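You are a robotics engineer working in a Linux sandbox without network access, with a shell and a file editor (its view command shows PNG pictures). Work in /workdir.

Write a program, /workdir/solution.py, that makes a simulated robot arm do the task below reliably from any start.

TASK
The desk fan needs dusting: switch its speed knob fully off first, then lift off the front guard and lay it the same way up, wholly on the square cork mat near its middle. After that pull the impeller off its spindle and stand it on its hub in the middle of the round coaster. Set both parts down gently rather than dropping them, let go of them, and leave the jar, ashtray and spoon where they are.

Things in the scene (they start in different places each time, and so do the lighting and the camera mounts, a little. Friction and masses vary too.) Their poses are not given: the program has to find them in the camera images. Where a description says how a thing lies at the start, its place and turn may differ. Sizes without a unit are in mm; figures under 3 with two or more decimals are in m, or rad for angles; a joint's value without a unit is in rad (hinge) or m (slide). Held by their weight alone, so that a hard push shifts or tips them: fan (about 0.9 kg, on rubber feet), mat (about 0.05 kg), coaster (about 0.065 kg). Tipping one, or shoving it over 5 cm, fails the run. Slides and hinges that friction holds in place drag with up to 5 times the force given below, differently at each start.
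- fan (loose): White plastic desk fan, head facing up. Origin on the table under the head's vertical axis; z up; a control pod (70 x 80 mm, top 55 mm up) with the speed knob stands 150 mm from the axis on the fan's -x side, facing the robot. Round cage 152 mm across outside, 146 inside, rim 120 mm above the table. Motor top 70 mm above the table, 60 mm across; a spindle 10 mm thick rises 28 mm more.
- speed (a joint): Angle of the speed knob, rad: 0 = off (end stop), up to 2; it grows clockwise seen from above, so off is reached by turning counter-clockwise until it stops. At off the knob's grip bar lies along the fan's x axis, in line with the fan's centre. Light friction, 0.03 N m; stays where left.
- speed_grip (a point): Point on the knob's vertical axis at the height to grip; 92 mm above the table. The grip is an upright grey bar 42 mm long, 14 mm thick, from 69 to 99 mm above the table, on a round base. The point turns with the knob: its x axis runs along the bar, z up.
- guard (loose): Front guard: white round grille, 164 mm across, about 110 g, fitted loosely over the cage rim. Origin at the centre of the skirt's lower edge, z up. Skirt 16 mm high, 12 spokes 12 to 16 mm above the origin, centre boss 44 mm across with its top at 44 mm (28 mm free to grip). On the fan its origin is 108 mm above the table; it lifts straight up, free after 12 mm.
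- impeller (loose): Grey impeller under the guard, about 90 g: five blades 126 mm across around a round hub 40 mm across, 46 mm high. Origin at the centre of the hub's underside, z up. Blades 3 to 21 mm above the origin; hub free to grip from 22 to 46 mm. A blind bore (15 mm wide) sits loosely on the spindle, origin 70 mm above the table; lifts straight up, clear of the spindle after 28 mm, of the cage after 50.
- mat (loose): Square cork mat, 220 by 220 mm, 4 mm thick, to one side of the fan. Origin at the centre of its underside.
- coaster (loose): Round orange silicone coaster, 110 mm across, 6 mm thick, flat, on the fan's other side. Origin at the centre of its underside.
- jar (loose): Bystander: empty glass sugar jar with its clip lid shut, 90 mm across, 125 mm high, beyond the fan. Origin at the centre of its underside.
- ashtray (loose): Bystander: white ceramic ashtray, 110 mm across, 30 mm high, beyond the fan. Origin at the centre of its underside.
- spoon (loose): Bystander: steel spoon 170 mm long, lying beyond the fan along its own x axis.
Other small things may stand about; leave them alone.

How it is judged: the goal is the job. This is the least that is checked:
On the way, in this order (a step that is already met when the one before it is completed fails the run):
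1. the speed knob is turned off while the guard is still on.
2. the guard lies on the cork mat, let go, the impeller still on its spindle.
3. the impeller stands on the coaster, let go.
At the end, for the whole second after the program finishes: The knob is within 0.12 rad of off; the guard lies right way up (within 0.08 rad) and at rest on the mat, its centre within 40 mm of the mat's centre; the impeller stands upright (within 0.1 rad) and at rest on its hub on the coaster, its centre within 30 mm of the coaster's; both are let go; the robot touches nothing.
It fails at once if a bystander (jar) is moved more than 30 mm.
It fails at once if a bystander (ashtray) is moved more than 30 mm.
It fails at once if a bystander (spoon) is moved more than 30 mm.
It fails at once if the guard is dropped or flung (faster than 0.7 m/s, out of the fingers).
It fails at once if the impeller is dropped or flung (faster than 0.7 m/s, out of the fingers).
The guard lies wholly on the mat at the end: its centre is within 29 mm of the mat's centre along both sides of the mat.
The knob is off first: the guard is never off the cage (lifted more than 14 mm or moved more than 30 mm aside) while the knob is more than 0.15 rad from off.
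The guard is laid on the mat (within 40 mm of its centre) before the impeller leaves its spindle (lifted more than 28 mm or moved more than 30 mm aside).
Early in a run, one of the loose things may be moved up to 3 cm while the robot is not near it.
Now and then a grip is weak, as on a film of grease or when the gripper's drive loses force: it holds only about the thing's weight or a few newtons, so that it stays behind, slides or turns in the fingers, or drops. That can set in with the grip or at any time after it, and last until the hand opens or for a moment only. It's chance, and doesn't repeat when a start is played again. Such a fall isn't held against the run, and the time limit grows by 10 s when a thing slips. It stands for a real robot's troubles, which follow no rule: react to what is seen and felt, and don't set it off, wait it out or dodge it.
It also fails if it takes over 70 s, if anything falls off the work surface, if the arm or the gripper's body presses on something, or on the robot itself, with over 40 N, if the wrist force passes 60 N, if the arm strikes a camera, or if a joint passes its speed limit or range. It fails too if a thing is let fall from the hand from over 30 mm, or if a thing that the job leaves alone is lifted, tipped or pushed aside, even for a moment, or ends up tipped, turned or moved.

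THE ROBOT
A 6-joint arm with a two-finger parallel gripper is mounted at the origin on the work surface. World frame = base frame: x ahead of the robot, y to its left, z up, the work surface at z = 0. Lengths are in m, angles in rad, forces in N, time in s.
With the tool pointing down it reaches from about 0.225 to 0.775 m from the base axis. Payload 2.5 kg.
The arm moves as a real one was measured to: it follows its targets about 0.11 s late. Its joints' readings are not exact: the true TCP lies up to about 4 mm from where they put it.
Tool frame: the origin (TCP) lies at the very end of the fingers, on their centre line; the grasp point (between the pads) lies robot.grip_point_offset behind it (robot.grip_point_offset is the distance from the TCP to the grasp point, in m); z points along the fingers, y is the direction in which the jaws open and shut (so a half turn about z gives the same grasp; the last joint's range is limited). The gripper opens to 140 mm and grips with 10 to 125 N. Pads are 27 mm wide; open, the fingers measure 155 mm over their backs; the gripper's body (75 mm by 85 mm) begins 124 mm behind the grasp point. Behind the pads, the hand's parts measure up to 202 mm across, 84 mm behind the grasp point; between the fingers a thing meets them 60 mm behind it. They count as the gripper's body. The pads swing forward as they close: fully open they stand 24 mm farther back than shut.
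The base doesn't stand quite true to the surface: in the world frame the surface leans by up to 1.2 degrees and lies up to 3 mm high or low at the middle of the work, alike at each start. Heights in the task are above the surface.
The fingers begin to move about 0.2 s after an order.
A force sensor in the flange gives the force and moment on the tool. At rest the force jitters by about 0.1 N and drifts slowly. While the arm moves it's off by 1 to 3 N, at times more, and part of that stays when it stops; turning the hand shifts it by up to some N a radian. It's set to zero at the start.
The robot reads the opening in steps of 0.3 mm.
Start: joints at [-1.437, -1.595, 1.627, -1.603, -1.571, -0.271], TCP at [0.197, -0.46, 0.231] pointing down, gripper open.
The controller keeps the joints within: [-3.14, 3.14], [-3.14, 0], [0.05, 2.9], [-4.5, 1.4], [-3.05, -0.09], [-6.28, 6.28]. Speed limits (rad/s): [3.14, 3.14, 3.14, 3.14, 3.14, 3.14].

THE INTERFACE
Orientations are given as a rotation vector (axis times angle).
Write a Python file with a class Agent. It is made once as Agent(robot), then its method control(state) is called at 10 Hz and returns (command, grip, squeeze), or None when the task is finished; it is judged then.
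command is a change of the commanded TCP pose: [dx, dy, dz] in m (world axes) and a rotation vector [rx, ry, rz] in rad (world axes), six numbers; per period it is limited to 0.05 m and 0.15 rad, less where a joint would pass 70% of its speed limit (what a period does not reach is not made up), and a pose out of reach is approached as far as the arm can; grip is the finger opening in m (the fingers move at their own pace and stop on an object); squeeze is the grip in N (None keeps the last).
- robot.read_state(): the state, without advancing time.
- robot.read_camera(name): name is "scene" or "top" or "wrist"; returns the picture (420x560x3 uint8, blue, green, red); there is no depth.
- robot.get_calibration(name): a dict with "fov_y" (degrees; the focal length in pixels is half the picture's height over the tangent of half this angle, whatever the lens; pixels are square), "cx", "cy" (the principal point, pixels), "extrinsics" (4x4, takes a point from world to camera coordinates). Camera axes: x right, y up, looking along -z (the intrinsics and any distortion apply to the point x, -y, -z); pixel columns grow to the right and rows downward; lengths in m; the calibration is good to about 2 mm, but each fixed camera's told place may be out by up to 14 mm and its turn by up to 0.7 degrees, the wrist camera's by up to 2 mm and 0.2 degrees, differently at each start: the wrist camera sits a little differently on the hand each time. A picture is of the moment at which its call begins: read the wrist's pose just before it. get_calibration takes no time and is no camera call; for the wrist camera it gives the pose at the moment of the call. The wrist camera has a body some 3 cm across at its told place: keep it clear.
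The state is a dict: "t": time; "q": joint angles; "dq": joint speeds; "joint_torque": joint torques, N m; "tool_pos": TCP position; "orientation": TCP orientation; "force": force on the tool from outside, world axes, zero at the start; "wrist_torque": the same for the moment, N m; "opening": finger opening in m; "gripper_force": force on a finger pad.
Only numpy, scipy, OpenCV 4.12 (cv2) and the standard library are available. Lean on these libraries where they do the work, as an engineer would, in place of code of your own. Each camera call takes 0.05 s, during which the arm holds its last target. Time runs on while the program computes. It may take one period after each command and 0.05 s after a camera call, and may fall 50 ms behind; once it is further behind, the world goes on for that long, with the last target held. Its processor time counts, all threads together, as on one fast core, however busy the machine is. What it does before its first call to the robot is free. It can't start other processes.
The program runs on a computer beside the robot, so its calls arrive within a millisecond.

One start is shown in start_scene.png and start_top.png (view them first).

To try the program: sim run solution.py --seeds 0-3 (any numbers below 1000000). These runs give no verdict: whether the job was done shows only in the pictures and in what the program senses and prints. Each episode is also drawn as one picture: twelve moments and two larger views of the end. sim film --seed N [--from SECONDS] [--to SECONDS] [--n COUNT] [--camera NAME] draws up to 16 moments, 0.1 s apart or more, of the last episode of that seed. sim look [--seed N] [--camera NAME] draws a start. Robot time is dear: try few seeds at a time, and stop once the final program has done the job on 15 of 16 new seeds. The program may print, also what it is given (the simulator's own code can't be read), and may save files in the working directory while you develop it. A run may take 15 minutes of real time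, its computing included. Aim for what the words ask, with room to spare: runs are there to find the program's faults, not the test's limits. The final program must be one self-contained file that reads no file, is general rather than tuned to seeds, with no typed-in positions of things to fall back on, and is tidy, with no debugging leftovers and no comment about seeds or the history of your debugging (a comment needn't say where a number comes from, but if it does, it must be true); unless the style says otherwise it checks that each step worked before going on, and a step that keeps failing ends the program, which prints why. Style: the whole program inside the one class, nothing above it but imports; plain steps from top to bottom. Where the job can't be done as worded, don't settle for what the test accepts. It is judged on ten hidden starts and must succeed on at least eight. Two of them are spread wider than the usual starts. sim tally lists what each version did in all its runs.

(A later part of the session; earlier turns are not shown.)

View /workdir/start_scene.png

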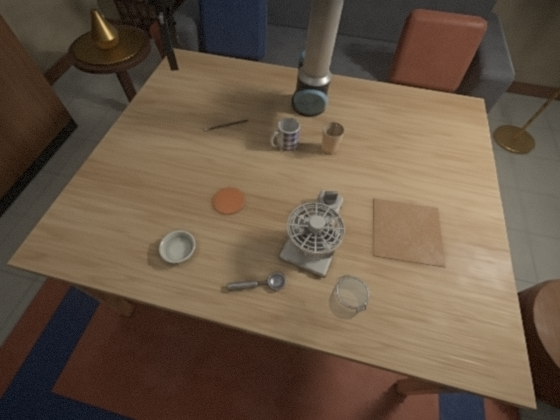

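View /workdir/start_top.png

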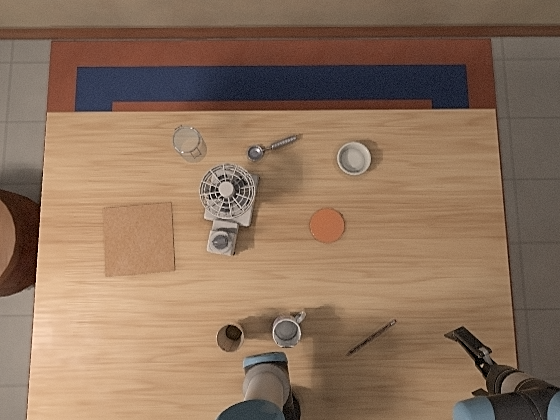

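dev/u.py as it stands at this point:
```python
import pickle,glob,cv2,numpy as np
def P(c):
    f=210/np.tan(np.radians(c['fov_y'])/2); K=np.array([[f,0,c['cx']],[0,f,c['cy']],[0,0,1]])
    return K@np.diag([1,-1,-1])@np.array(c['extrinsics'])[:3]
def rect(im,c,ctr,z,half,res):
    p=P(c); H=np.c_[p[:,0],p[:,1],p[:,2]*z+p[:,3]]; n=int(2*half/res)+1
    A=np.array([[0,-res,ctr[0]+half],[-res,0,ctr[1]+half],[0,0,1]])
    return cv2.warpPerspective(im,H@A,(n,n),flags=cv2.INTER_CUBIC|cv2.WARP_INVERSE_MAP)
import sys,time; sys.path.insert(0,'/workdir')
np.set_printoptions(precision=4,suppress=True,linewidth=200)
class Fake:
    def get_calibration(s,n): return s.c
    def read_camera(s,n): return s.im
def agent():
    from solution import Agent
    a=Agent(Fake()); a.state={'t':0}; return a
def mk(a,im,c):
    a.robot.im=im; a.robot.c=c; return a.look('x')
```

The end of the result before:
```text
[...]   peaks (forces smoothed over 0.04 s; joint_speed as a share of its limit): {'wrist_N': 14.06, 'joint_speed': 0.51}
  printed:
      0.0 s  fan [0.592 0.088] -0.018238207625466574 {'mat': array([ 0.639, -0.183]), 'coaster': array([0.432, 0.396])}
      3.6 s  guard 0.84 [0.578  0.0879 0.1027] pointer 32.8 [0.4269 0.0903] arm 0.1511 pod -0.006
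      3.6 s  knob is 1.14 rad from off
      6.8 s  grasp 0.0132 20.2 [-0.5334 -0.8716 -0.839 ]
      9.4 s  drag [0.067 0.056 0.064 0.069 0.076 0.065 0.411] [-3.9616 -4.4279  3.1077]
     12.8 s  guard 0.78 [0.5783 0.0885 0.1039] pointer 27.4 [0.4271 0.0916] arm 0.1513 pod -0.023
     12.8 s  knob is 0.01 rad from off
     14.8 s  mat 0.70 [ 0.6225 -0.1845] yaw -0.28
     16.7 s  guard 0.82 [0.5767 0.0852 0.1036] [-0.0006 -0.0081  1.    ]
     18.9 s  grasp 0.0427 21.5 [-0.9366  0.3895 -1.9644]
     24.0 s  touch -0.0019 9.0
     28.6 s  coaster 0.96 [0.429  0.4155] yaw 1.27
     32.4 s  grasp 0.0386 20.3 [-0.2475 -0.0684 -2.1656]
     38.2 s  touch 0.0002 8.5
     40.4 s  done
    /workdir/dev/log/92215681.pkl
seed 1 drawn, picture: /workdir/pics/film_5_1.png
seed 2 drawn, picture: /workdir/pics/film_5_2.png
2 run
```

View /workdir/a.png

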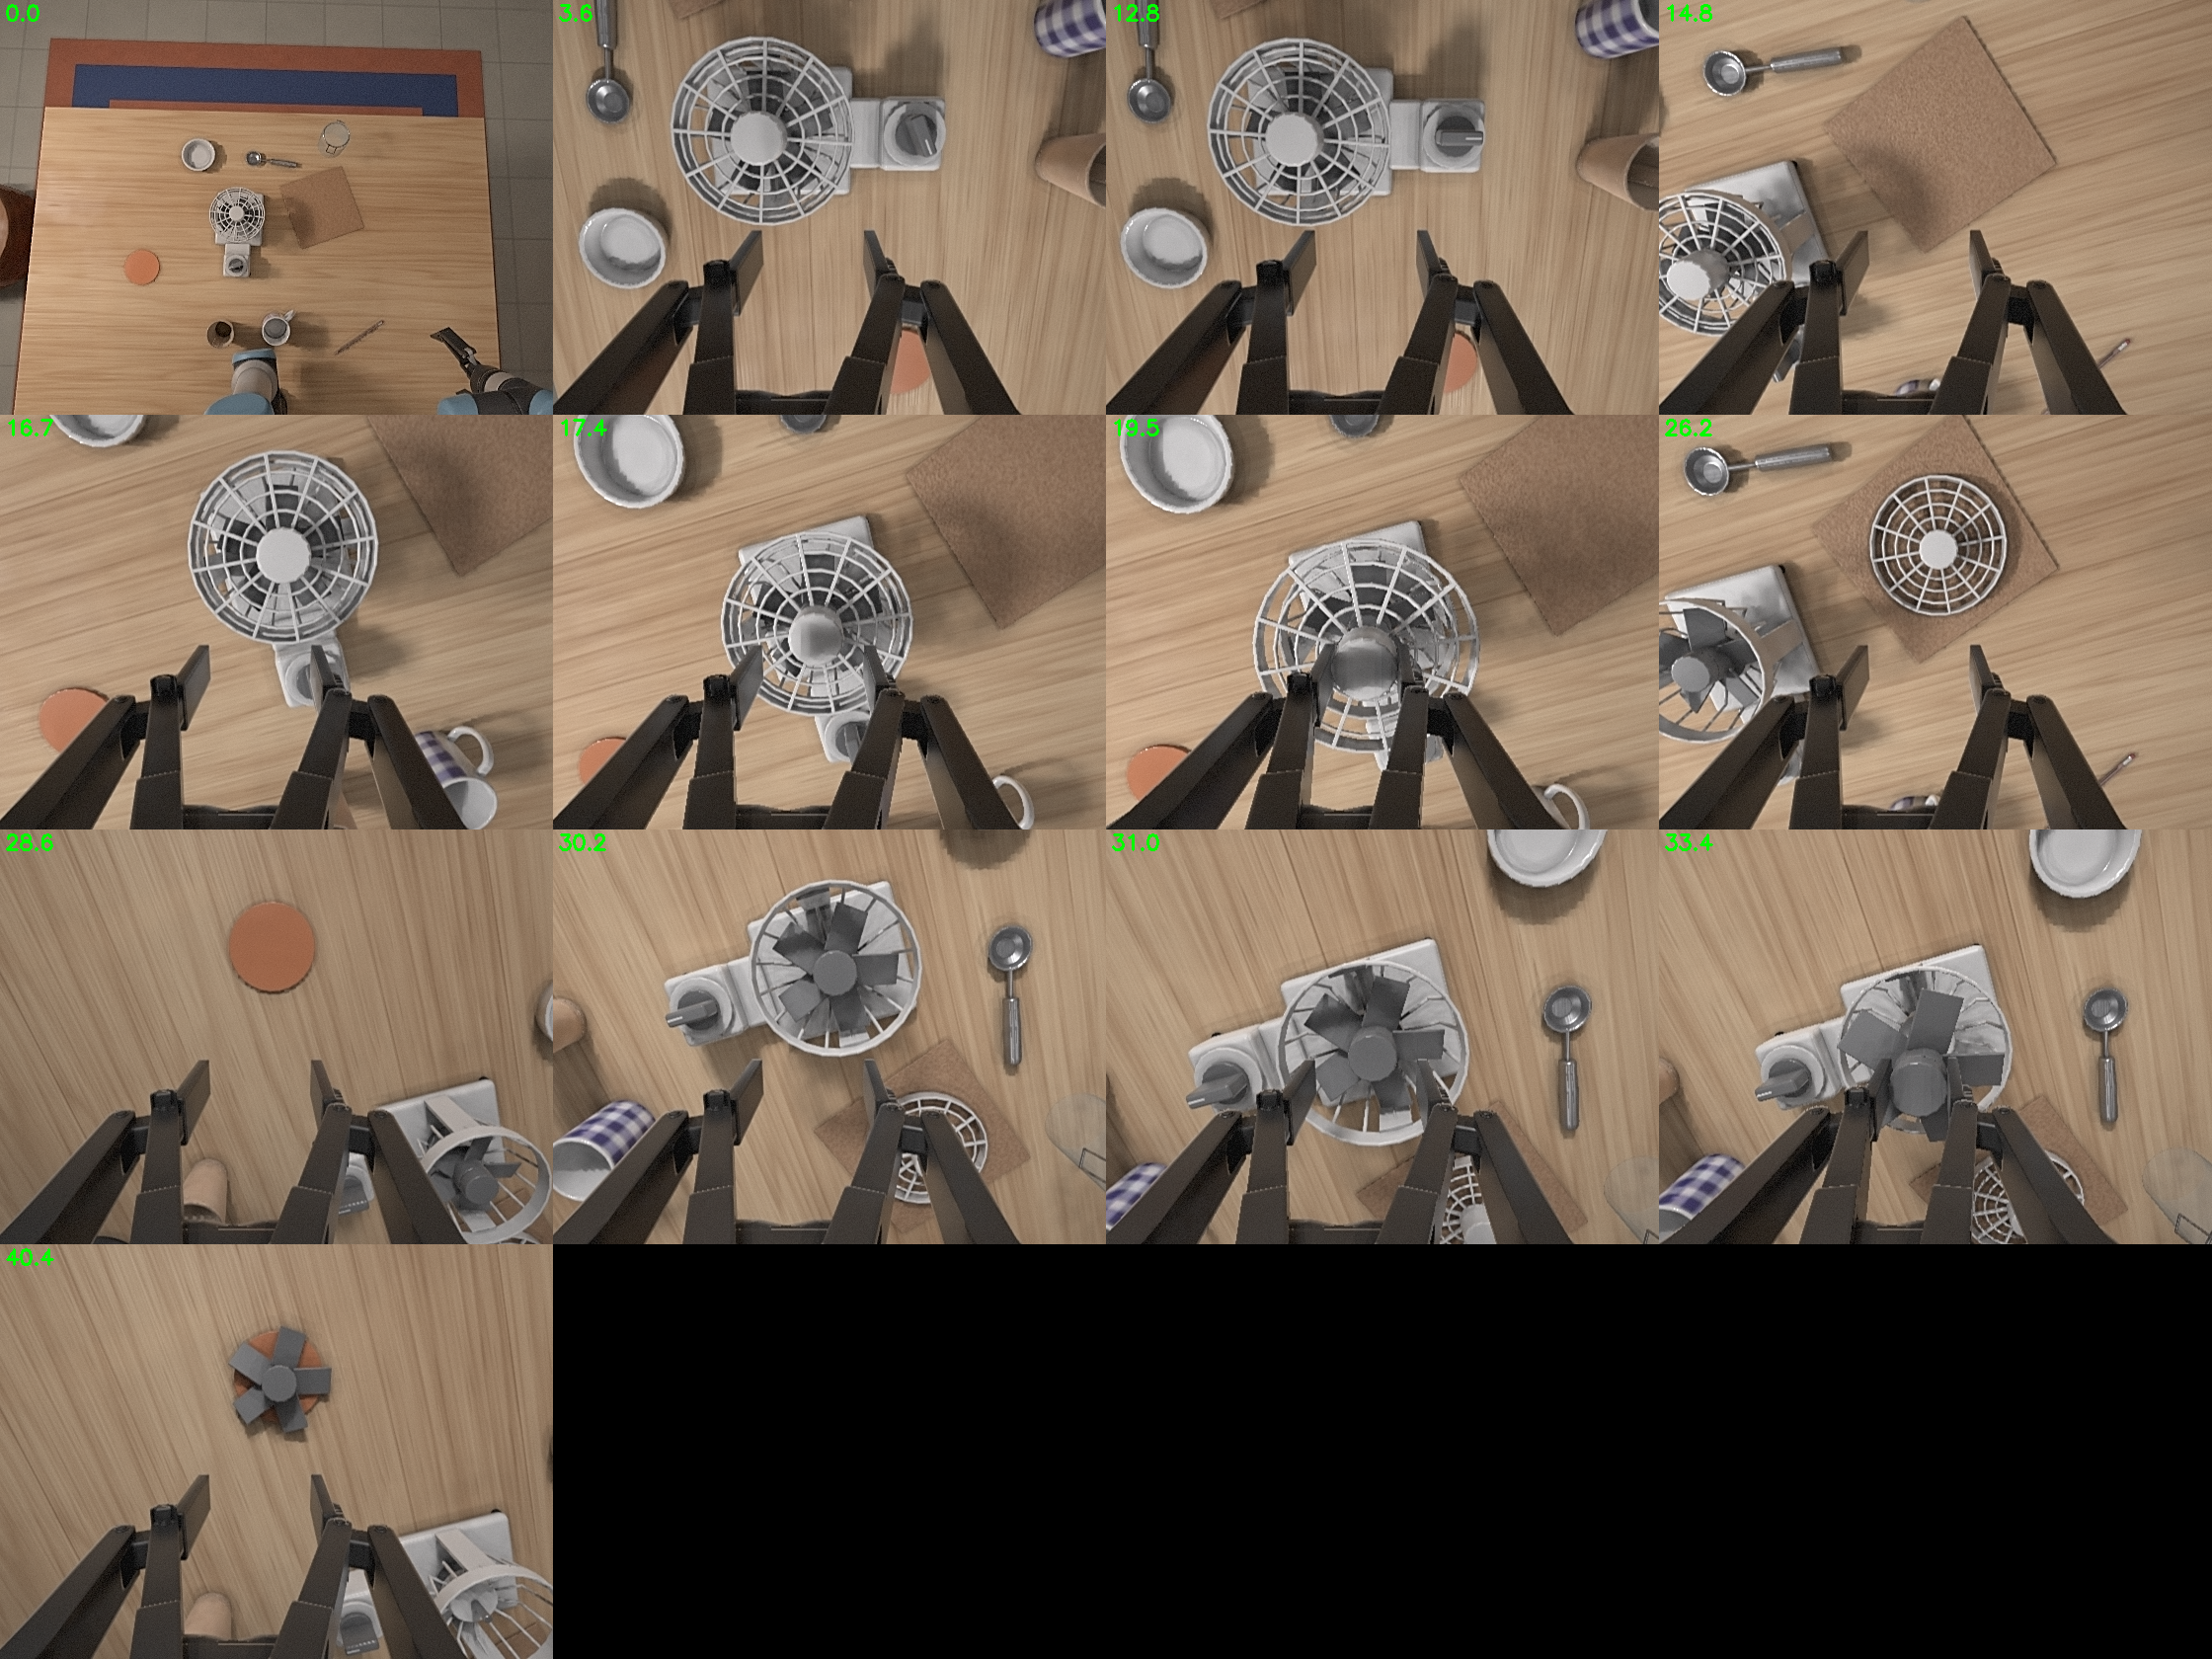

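```bash
cd /workdir; cat > dev/t4.py <<'E'
from u import *
rows=[]
for f,fan,co in zip(sorted(glob.glob('dev/log/*')),[(.5767,.0852),(.6268,-.0042)],[(.429,.4155),(.57,-.3735)]):
    sh,log=pickle.load(open(f,'rb'))
    rows.append(np.hstack([rect(*sh[9][1:3],fan,.078,.09,.0003),rect(*sh[10][1:3],fan,.078,.09,.0003),rect(*sh[12][1:3],co,.014,.09,.0003)]))
    for st,p,o in log:
        t=st['t']
        if 8.6<t<10.4 or 17.8<t<20 or 22.5<t<25.2 or 37.5<t<39.3: print('%.2f'%t,st['force'].round(1),st['wrist_torque'].round(2),'z %.4f cmd %.4f op %.4f gf %.1f'%(st['tool_pos'][2],p[2],st['opening'],st['gripper_force']))
cv2.imwrite('a.png',np.vstack(rows))
E
python3 dev/t4.py
```

View /workdir/a.png

```text
8.66 [-3.5 -4.6  4.4] [-1.79  1.06 -0.06] z 0.0738 cmd 0.0737 op 0.0132 gf 20.5
8.76 [-3.5 -4.5  4. ] [-1.79  1.04 -0.07] z 0.0738 cmd 0.0737 op 0.0132 gf 20.5
8.86 [-3.3 -4.6  4.6] [-1.79  0.99 -0.06] z 0.0738 cmd 0.0737 op 0.0132 gf 20.5
8.96 [-3.2 -4.1  3.8] [-1.79  0.93 -0.06] z 0.0738 cmd 0.0737 op 0.0132 gf 20.5
9.06 [-3.  -4.3  4.3] [-1.8   0.88 -0.07] z 0.0738 cmd 0.0737 op 0.0132 gf 20.4
9.16 [-2.7 -4.8  3.4] [-1.77  0.82 -0.08] z 0.0738 cmd 0.0737 op 0.0132 gf 20.4
9.26 [-2.6 -4.1  3.2] [-1.75  0.75 -0.06] z 0.0738 cmd 0.0737 op 0.0132 gf 20.4
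9.36 [-2.6 -4.   4.3] [-1.73  0.72 -0.41] z 0.0738 cmd 0.0737 op 0.0132 gf 21.0
9.46 [-3.1 -3.8  4.8] [-1.67  0.74 -0.59] z 0.0738 cmd 0.0737 op 0.0132 gf 22.8
9.56 [-3.4 -4.4  4.4] [-1.66  0.73 -0.62] z 0.0738 cmd 0.0737 op 0.0132 gf 23.3
9.66 [0.  0.9 0.7] [-0.02  0.02 -0.01] z 0.0737 cmd 0.0737 op 0.0356 gf 0.0
9.76 [-0.4  0.9  0.6] [-0.03  0.01 -0.01] z 0.0736 cmd 0.0778 op 0.0400 gf 0.0
9.86 [ 0.1  1.  -0.6] [-0.02  0.02 -0.01] z 0.0744 cmd 0.0885 op 0.0400 gf 0.0
9.96 [-0.2  0.2 -1.4] [-0.01  0.01 -0.01] z 0.0791 cmd 0.1032 op 0.0400 gf 0.0
10.06 [0.  1.  0.1] [-0.01  0.01 -0.01] z 0.0892 cmd 0.1192 op 0.0400 gf 0.0
10.16 [-0.3  1.5 -0.5] [-0.01  0.01 -0.01] z 0.1033 cmd 0.1338 op 0.0400 gf 0.0
10.26 [-0.3  0.1 -0.1] [-0.01  0.01 -0.01] z 0.1187 cmd 0.1445 op 0.0400 gf 0.0
10.36 [0.1 0.2 0.3] [-0.02  0.   -0.  ] z 0.1328 cmd 0.1487 op 0.0400 gf 0.0
17.88 [-0.1  1.1  0.2] [-0.02  0.    0.  ] z 0.1518 cmd 0.1335 op 0.0698 gf 0.0
17.98 [-0.6  0.8  0.8] [-0.02  0.01 -0.01] z 0.1425 cmd 0.1271 op 0.0698 gf 0.0
18.07 [0.1 1.1 0.8] [-0.01  0.01 -0.01] z 0.1340 cmd 0.1246 op 0.0698 gf 0.0
18.18 [1.  0.6 0.2] [-0.03  0.01 -0.01] z 0.1279 cmd 0.1246 op 0.0698 gf 0.0
18.27 [0.7 1.5 0.6] [-0.03  0.02 -0.  ] z 0.1251 cmd 0.1246 op 0.0698 gf 0.0
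18.38 [0.3 1.5 0.7] [-0.02  0.02 -0.01] z 0.1246 cmd 0.1246 op 0.0698 gf 0.0
18.48 [-0.1  1.6  0.4] [-0.04  0.01 -0.01] z 0.1246 cmd 0.1246 op 0.0698 gf 0.0
18.57 [0.  1.5 0.8] [-0.03  0.01 -0.  ] z 0.1246 cmd 0.1246 op 0.0698 gf 0.0
18.68 [0.1 1.2 0.7] [-0.03  0.   -0.01] z 0.1246 cmd 0.1246 op 0.0478 gf 0.0
18.77 [-0.7  1.5  2.7] [ 0.01  0.08 -0.01] z 0.1248 cmd 0.1246 op 0.0427 gf 21.5
18.88 [-0.7  1.4  2.6] [ 0.01  0.08 -0.01] z 0.1248 cmd 0.1277 op 0.0427 gf 21.5
18.98 [-0.2  2.  -1.6] [-0.02  0.02 -0.02] z 0.1252 cmd 0.1355 op 0.0427 gf 21.3
19.07 [-0.6  0.6 -3. ] [ 0.01  0.01 -0.01] z 0.1285 cmd 0.1457 op 0.0427 gf 21.3
19.18 [-0.5  1.7 -2.5] [-0.01  0.01 -0.01] z 0.1358 cmd 0.1559 op 0.0427 gf 21.3
19.27 [ 0.3 -0.  -1.7] [-0.02  0.01 -0.  ] z 0.1455 cmd 0.1637 op 0.0427 gf 21.3
19.38 [ 0.2  1.5 -2.4] [-0.01  0.02  0.  ] z 0.1552 cmd 0.1669 op 0.0427 gf 21.3
19.48 [ 0.2  1.1 -1.3] [-0.  0. -0.] z 0.1626 cmd 0.1669 op 0.0427 gf 21.3
19.62 [-0.7  1.1 -1.9] [ 0.06  0.03 -0.  ] z 0.1665 cmd 0.1669 op 0.0427 gf 21.3
19.73 [-0.2  1.  -1. ] [ 0.13  0.04 -0.01] z 0.1668 cmd 0.1669 op 0.0427 gf 21.3
19.82 [ 0.2  2.  -1.2] [ 0.12  0.03 -0.  ] z 0.1668 cmd 0.1669 op 0.0427 gf 21.3
19.93 [-1.2  2.1 -1.7] [0.08 0.03 0.01] z 0.1668 cmd 0.1669 op 0.0427 gf 21.3
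22.52 [-0.1  0.3 -1.4] [-0.    0.01 -0.02] z 0.0378 cmd 0.0319 op 0.0427 gf 21.3
22.62 [-0.  -0.1 -1. ] [-0.01  0.   -0.01] z 0.0348 cmd 0.0309 op 0.0427 gf 21.3
22.73 [-0.2  0.8 -0.8] [-0.01  0.02 -0.  ] z 0.0321 cmd 0.0299 op 0.0427 gf 21.3
22.82 [ 0.5  0.8 -0.9] [-0.02  0.02 -0.  ] z 0.0308 cmd 0.0289 op 0.0427 gf 21.3
22.93 [ 0.1  0.8 -0.9] [-0.02  0.01 -0.  ] z 0.0297 cmd 0.0279 op 0.0427 gf 21.3
23.02 [-0.1  1.  -0.3] [-0.02  0.01  0.  ] z 0.0287 cmd 0.0269 op 0.0427 gf 21.3
23.12 [-0.5  0.6  0.1] [-0.01  0.01 -0.02] z 0.0277 cmd 0.0259 op 0.0427 gf 21.3
23.23 [ 0.1  0.8 -0.3] [-0.03  0.01 -0.01] z 0.0267 cmd 0.0249 op 0.0427 gf 21.3
23.32 [-0.3  0.9 -0.8] [-0.01  0.01 -0.01] z 0.0257 cmd 0.0239 op 0.0427 gf 21.3
23.43 [-0.4  0.7 -0.5] [-0.02  0.01 -0.01] z 0.0247 cmd 0.0229 op 0.0427 gf 21.3
23.52 [-0.7  0.5 -0.3] [-0.02  0.01  0.  ] z 0.0237 cmd 0.0219 op 0.0427 gf 21.3
23.62 [-0.1  1.  -0.8] [-0.01  0.01 -0.01] z 0.0227 cmd 0.0209 op 0.0427 gf 21.3
23.73 [-0.5  0.5 -0.8] [-0.01  0.01 -0.01] z 0.0217 cmd 0.0199 op 0.0427 gf 21.3
23.82 [-0.4  0.4 -0.3] [-0.02  0.01 -0.01] z 0.0207 cmd 0.0189 op 0.0427 gf 21.3
23.93 [-0.4  0.5 -0.4] [-0.03  0.01 -0.  ] z 0.0197 cmd 0.0179 op 0.0427 gf 21.3
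24.02 [-2.8  1.4  7.5] [0.46 0.64 0.03] z 0.0190 cmd 0.0190 op 0.0427 gf 22.0
24.12 [-1.8  1.6  8.5] [0.52 0.63 0.02] z 0.0190 cmd 0.0190 op 0.0427 gf 22.1
24.23 [0.3 1.  3. ] [ 0.2  -0.04  0.01] z 0.0191 cmd 0.0190 op 0.0427 gf 21.6
24.32 [0.5 1.  2.5] [ 0.13 -0.16 -0.01] z 0.0192 cmd 0.0190 op 0.0427 gf 21.5
24.43 [0.1 0.8 1.1] [-0.02  0.02 -0.01] z 0.0190 cmd 0.0190 op 0.0651 gf 0.0
24.52 [0.2 0.7 0.8] [-0.03  0.01 -0.01] z 0.0190 cmd 0.0241 op 0.0698 gf 0.0
24.62 [0.6 0.5 0.1] [-0.02  0.02  0.01] z 0.0199 cmd 0.0377 op 0.0698 gf 0.0
24.73 [-0.2  0.1 -2. ] [-0.    0.02 -0.01] z 0.0256 cmd 0.0569 op 0.0698 gf 0.0
24.82 [-0.4  1.5 -1.4] [-0.01  0.01 -0.01] z 0.0386 cmd 0.0790 op 0.0698 gf 0.0
24.93 [-0.1  1.8 -1.7] [-0.02 -0.01 -0.01] z 0.0572 cmd 0.1010 op 0.0698 gf 0.0
25.02 [ 0.2  1.9 -1.8] [-0.   -0.   -0.01] z 0.0787 cmd 0.1202 op 0.0698 gf 0.0
25.12 [ 0.3  1.4 -0.4] [-0.01 -0.    0.01] z 0.1002 cmd 0.1338 op 0.0698 gf 0.0
37.58 [-0.9  1.7  0.2] [-0.03 -0.02  0.01] z 0.0338 cmd 0.0319 op 0.0386 gf 20.1
37.67 [-1.6  1.5 -0.2] [-0.03 -0.01  0.01] z 0.0328 cmd 0.0309 op 0.0386 gf 20.1
37.77 [-0.8  1.3 -0.3] [-0.04 -0.02  0.02] z 0.0318 cmd 0.0299 op 0.0386 gf 20.1
37.88 [-1.6  1.2  0.2] [-0.03 -0.01  0.  ] z 0.0308 cmd 0.0289 op 0.0386 gf 20.1
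37.98 [-1.6  1.5  0.2] [-0.03 -0.01  0.01] z 0.0298 cmd 0.0279 op 0.0386 gf 20.1
38.08 [-1.   1.2 -0.4] [-0.03 -0.01  0.  ] z 0.0288 cmd 0.0269 op 0.0386 gf 20.1
38.17 [-3.6  0.2  7.4] [-0.36  0.72 -0.  ] z 0.0280 cmd 0.0280 op 0.0386 gf 20.7
38.27 [-4.   0.3  7.9] [-0.39  0.73 -0.  ] z 0.0280 cmd 0.0280 op 0.0386 gf 20.7
38.38 [-1.4  1.5  0.6] [ 0.03 -0.1   0.01] z 0.0281 cmd 0.0280 op 0.0386 gf 20.2
38.48 [-1.5  1.4  0.5] [ 0.04 -0.13  0.01] z 0.0282 cmd 0.0280 op 0.0386 gf 20.2
38.58 [-1.6  1.2  0.1] [-0.04 -0.    0.01] z 0.0281 cmd 0.0280 op 0.0610 gf 0.0
38.67 [-1.8  1.2  0.1] [-0.02 -0.01  0.01] z 0.0281 cmd 0.0332 op 0.0698 gf 0.0
38.77 [-1.6  2.  -0.8] [-0.04  0.01  0.02] z 0.0290 cmd 0.0468 op 0.0698 gf 0.0
38.88 [-1.6  1.2 -1.3] [-0.03  0.01  0.01] z 0.0348 cmd 0.0660 op 0.0698 gf 0.0
38.98 [-1.4  1.1 -1.7] [-0.03  0.    0.01] z 0.0478 cmd 0.0880 op 0.0698 gf 0.0
39.08 [-1.9  1.4 -1.1] [-0.03  0.01  0.01] z 0.0663 cmd 0.1100 op 0.0698 gf 0.0
39.17 [-2.5  1.3 -0.3] [-0.02  0.    0.  ] z 0.0878 cmd 0.1293 op 0.0698 gf 0.0
39.27 [-2.   1.6 -1.3] [-0.02 -0.    0.  ] z 0.1093 cmd 0.1429 op 0.0698 gf 0.0
8.65 [-2.6  3.4  3.6] [-0.51  0.87 -0.01] z 0.0751 cmd 0.0750 op 0.0132 gf 18.4
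8.75 [-2.2  3.4  3.7] [-0.51  0.88 -0.02] z 0.0751 cmd 0.0750 op 0.0132 gf 18.4
8.85 [-2.4  3.5  3.9] [-0.51  0.86 -0.01] z 0.0751 cmd 0.0750 op 0.0132 gf 18.4
8.95 [-2.7  3.5  3.4] [-0.52  0.89 -0.04] z 0.0751 cmd 0.0750 op 0.0132 gf 18.4
9.05 [-1.9  3.3  3.2] [-0.63  0.87 -0.36] z 0.0751 cmd 0.0750 op 0.0132 gf 19.3
9.15 [-1.9  3.1  3.9] [-0.62  0.87 -0.52] z 0.0751 cmd 0.0750 op 0.0132 gf 21.4
9.25 [-1.9  3.4  3.8] [-0.61  0.86 -0.55] z 0.0751 cmd 0.0750 op 0.0132 gf 22.1
9.35 [0.5 5.6 0.4] [0.02 0.   0.1 ] z 0.0750 cmd 0.0750 op 0.0356 gf 0.0
9.45 [0.5 5.6 0.5] [0.02 0.01 0.1 ] z 0.0750 cmd 0.0791 op 0.0400 gf 0.0
9.55 [ 0.8  6.3 -0.1] [0.03 0.01 0.1 ] z 0.0758 cmd 0.0899 op 0.0400 gf 0.0
9.65 [ 1.   5.3 -0.6] [0.03 0.01 0.09] z 0.0804 cmd 0.1045 op 0.0400 gf 0.0
9.75 [0.2 5.9 0.3] [0.02 0.02 0.1 ] z 0.0905 cmd 0.1205 op 0.0400 gf 0.0
9.85 [ 0.4  5.3 -0.1] [0.03 0.02 0.09] z 0.1046 cmd 0.1351 op 0.0400 gf 0.0
9.95 [ 0.7  5.3 -1. ] [0.01 0.02 0.08] z 0.1200 cmd 0.1458 op 0.0400 gf 0.0
10.05 [2.2 6.1 1.4] [0.03 0.   0.09] z 0.1342 cmd 0.1500 op 0.0400 gf 0.0
10.15 [1.2 5.5 1.6] [ 0.01 -0.01  0.08] z 0.1444 cmd 0.1504 op 0.0400 gf 0.0
10.25 [0.8 5.3 0.1] [0.   0.02 0.09] z 0.1491 cmd 0.1514 op 0.0400 gf 0.0
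10.35 [0.7 4.8 0.1] [-0.01  0.02  0.08] z 0.1504 cmd 0.1530 op 0.0400 gf 0.0
17.88 [1.2 5.5 0.5] [ 0.02 -0.    0.09] z 0.1430 cmd 0.1274 op 0.0698 gf 0.0
17.98 [ 0.2  5.7 -0. ] [0.02 0.01 0.1 ] z 0.1345 cmd 0.1250 op 0.0698 gf 0.0
18.07 [0.8 6.4 0.4] [0.02 0.02 0.09] z 0.1283 cmd 0.1250 op 0.0698 gf 0.0
18.18 [0.9 5.  0.3] [ 0.03 -0.01  0.08] z 0.1256 cmd 0.1250 op 0.0698 gf 0.0
18.27 [1.1 4.9 0.6] [ 0.02 -0.01  0.09] z 0.1251 cmd 0.1250 op 0.0698 gf 0.0
18.38 [0.9 4.8 1. ] [ 0.02 -0.01  0.08] z 0.1250 cmd 0.1250 op 0.0698 gf 0.0
18.48 [0.8 4.9 0.9] [ 0.02 -0.    0.07] z 0.1250 cmd 0.1250 op 0.0698 gf 0.0
18.57 [0.9 5.2 0.5] [ 0.01 -0.01  0.08] z 0.1250 cmd 0.1250 op 0.0478 gf 0.0
18.68 [0.6 4.9 2.4] [0.03 0.03 0.09] z 0.1252 cmd 0.1250 op 0.0427 gf 21.4
18.77 [0.7 4.7 2.6] [0.04 0.04 0.08] z 0.1252 cmd 0.1281 op 0.0427 gf 21.4
18.88 [ 0.5  4.8 -0.9] [0.02 0.02 0.07] z 0.1256 cmd 0.1359 op 0.0427 gf 21.2
18.98 [ 0.8  5.5 -1.6] [0.02 0.   0.08] z 0.1289 cmd 0.1461 op 0.0427 gf 21.2
19.07 [ 0.4  4.7 -2.3] [0.02 0.01 0.08] z 0.1362 cmd 0.1563 op 0.0427 gf 21.2
19.18 [-0.1  4.9 -1.1] [ 0.03 -0.    0.1 ] z 0.1459 cmd 0.1641 op 0.0427 gf 21.2
19.27 [ 2.   5.3 -1.8] [0.01 0.02 0.08] z 0.1557 cmd 0.1672 op 0.0427 gf 21.2
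19.38 [ 1.1  5.3 -1.1] [0.02 0.   0.08] z 0.1631 cmd 0.1672 op 0.0427 gf 21.2
19.52 [ 0.9  4.2 -1.8] [-0.04 -0.01  0.08] z 0.1670 cmd 0.1672 op 0.0427 gf 21.2
19.62 [ 0.6  4.5 -1.2] [-0.09 -0.07  0.09] z 0.1670 cmd 0.1672 op 0.0427 gf 21.2
19.73 [ 0.8  4.8 -1.7] [-0.09 -0.05  0.09] z 0.1671 cmd 0.1672 op 0.0427 gf 21.2
19.82 [ 2.3  4.  -1. ] [-0.06 -0.05  0.06] z 0.1671 cmd 0.1672 op 0.0427 gf 21.2
19.93 [ 0.8  4.5 -2.3] [-0.05 -0.04  0.08] z 0.1672 cmd 0.1672 op 0.0427 gf 21.2
22.52 [ 0.3  5.2 -0.2] [ 0.01 -0.01  0.09] z 0.0382 cmd 0.0322 op 0.0427 gf 21.2
22.62 [-0.2  5.7 -0.4] [0.02 0.   0.1 ] z 0.0352 cmd 0.0312 op 0.0427 gf 21.2
22.73 [ 1.2  5.7 -1.1] [0.01 0.   0.1 ] z 0.0326 cmd 0.0302 op 0.0427 gf 21.2
22.82 [ 1.3  5.7 -0.8] [0.02 0.   0.09] z 0.0313 cmd 0.0292 op 0.0427 gf 21.2
22.93 [ 1.3  6.1 -0.5] [ 0.02 -0.    0.1 ] z 0.0302 cmd 0.0282 op 0.0427 gf 21.2
23.02 [ 0.5  6.2 -0.4] [ 0.02 -0.01  0.1 ] z 0.0292 cmd 0.0272 op 0.0427 gf 21.2
23.12 [ 0.4  6.1 -0.7] [ 0.02 -0.01  0.11] z 0.0282 cmd 0.0262 op 0.0427 gf 21.2
23.23 [ 1.4  6.  -0.7] [ 0.02 -0.01  0.09] z 0.0272 cmd 0.0252 op 0.0427 gf 21.2
23.32 [ 0.3  5.9 -0.7] [ 0.02 -0.01  0.09] z 0.0262 cmd 0.0242 op 0.0427 gf 21.2
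23.43 [ 0.9  6.  -0.7] [ 0.02 -0.01  0.09] z 0.0252 cmd 0.0232 op 0.0427 gf 21.2
23.52 [ 0.9  6.  -0.7] [ 0.02 -0.01  0.1 ] z 0.0242 cmd 0.0222 op 0.0427 gf 21.2
23.62 [ 0.9  5.7 -0.6] [0.01 0.   0.1 ] z 0.0232 cmd 0.0212 op 0.0427 gf 21.2
23.73 [ 0.6  5.9 -1.2] [0.02 0.01 0.1 ] z 0.0222 cmd 0.0202 op 0.0427 gf 21.2
23.82 [1.4 5.7 1. ] [0.03 0.05 0.08] z 0.0212 cmd 0.0192 op 0.0427 gf 21.4
23.93 [-3.9  4.4 17.4] [-0.45  1.54  0.09] z 0.0209 cmd 0.0209 op 0.0427 gf 22.6
24.02 [-2.4  5.3 14.2] [-0.32  1.08  0.1 ] z 0.0209 cmd 0.0209 op 0.0427 gf 22.4
24.12 [1.4 5.6 1.8] [-0.05 -0.21  0.09] z 0.0211 cmd 0.0209 op 0.0427 gf 21.4
24.23 [1.2 6.2 1.7] [-0.07 -0.23  0.1 ] z 0.0212 cmd 0.0209 op 0.0427 gf 21.4
24.32 [0.6 6.3 0.7] [0.02 0.01 0.1 ] z 0.0210 cmd 0.0209 op 0.0651 gf 0.0
24.43 [0.8 5.8 0.1] [ 0.01 -0.01  0.1 ] z 0.0210 cmd 0.0261 op 0.0698 gf 0.0
24.52 [ 1.3  5.9 -1.1] [0.01 0.01 0.1 ] z 0.0219 cmd 0.0397 op 0.0698 gf 0.0
24.62 [ 0.4  6.1 -2.2] [0.01 0.02 0.08] z 0.0277 cmd 0.0589 op 0.0698 gf 0.0
24.73 [ 1.4  6.1 -1.1] [0.02 0.02 0.08] z 0.0407 cmd 0.0809 op 0.0698 gf 0.0
24.82 [ 0.6  6.4 -1.3] [0.01 0.02 0.1 ] z 0.0593 cmd 0.1029 op 0.0698 gf 0.0
24.93 [ 0.9  5.9 -1.1] [0.01 0.02 0.09] z 0.0807 cmd 0.1222 op 0.0698 gf 0.0
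25.02 [1.6 5.2 0.1] [0.01 0.01 0.08] z 0.1022 cmd 0.1358 op 0.0698 gf 0.0
25.12 [1.5 5.8 0.9] [ 0.01 -0.    0.09] z 0.1209 cmd 0.1409 op 0.0698 gf 0.0
37.58 [ 1.8  2.1 -1.4] [0.02 0.01 0.04] z 0.0351 cmd 0.0332 op 0.0386 gf 20.7
37.67 [ 1.9  2.4 -1.3] [ 0.01 -0.    0.04] z 0.0341 cmd 0.0322 op 0.0386 gf 20.7
37.77 [ 1.8  2.3 -1.4] [ 0.01 -0.    0.04] z 0.0331 cmd 0.0312 op 0.0386 gf 20.7
37.88 [ 1.3  2.1 -1.2] [ 0.02 -0.01  0.05] z 0.0321 cmd 0.0302 op 0.0386 gf 20.7
37.98 [ 1.5  2.9 -1. ] [ 0.02 -0.01  0.05] z 0.0311 cmd 0.0292 op 0.0386 gf 20.7
38.08 [ 1.4  2.6 -1. ] [ 0.02 -0.    0.04] z 0.0301 cmd 0.0282 op 0.0386 gf 20.7
38.17 [ 1.3  2.4 -0.5] [ 0.01 -0.02  0.04] z 0.0291 cmd 0.0272 op 0.0386 gf 20.2
38.27 [ 3.   2.2 -1. ] [ 0.01 -0.01  0.05] z 0.0281 cmd 0.0262 op 0.0386 gf 20.2
38.38 [0.8 2.8 7.6] [0.45 0.43 0.07] z 0.0275 cmd 0.0275 op 0.0386 gf 20.8
38.48 [1.1 2.4 7. ] [0.43 0.37 0.08] z 0.0275 cmd 0.0275 op 0.0386 gf 20.8
38.58 [2.5 1.8 1.3] [ 0.05 -0.05  0.05] z 0.0276 cmd 0.0275 op 0.0386 gf 20.4
38.67 [2.6 1.6 0.9] [-0.03 -0.12  0.04] z 0.0277 cmd 0.0275 op 0.0386 gf 20.4
38.77 [2.2 2.3 0.2] [0.01 0.   0.04] z 0.0275 cmd 0.0275 op 0.0610 gf 0.0
38.88 [2.3 1.4 0.4] [ 0.01 -0.    0.05] z 0.0275 cmd 0.0326 op 0.0698 gf 0.0
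38.98 [ 1.6  1.9 -0.6] [ 0.   -0.    0.05] z 0.0284 cmd 0.0462 op 0.0698 gf 0.0
39.08 [ 1.   2.8 -1.4] [0.03 0.02 0.05] z 0.0341 cmd 0.0655 op 0.0698 gf 0.0
39.17 [ 1.5  2.3 -0.6] [0.01 0.01 0.04] z 0.0471 cmd 0.0875 op 0.0698 gf 0.0
39.27 [ 0.9  2.  -0.6] [0.02 0.   0.04] z 0.0657 cmd 0.1095 op 0.0698 gf 0.0
```

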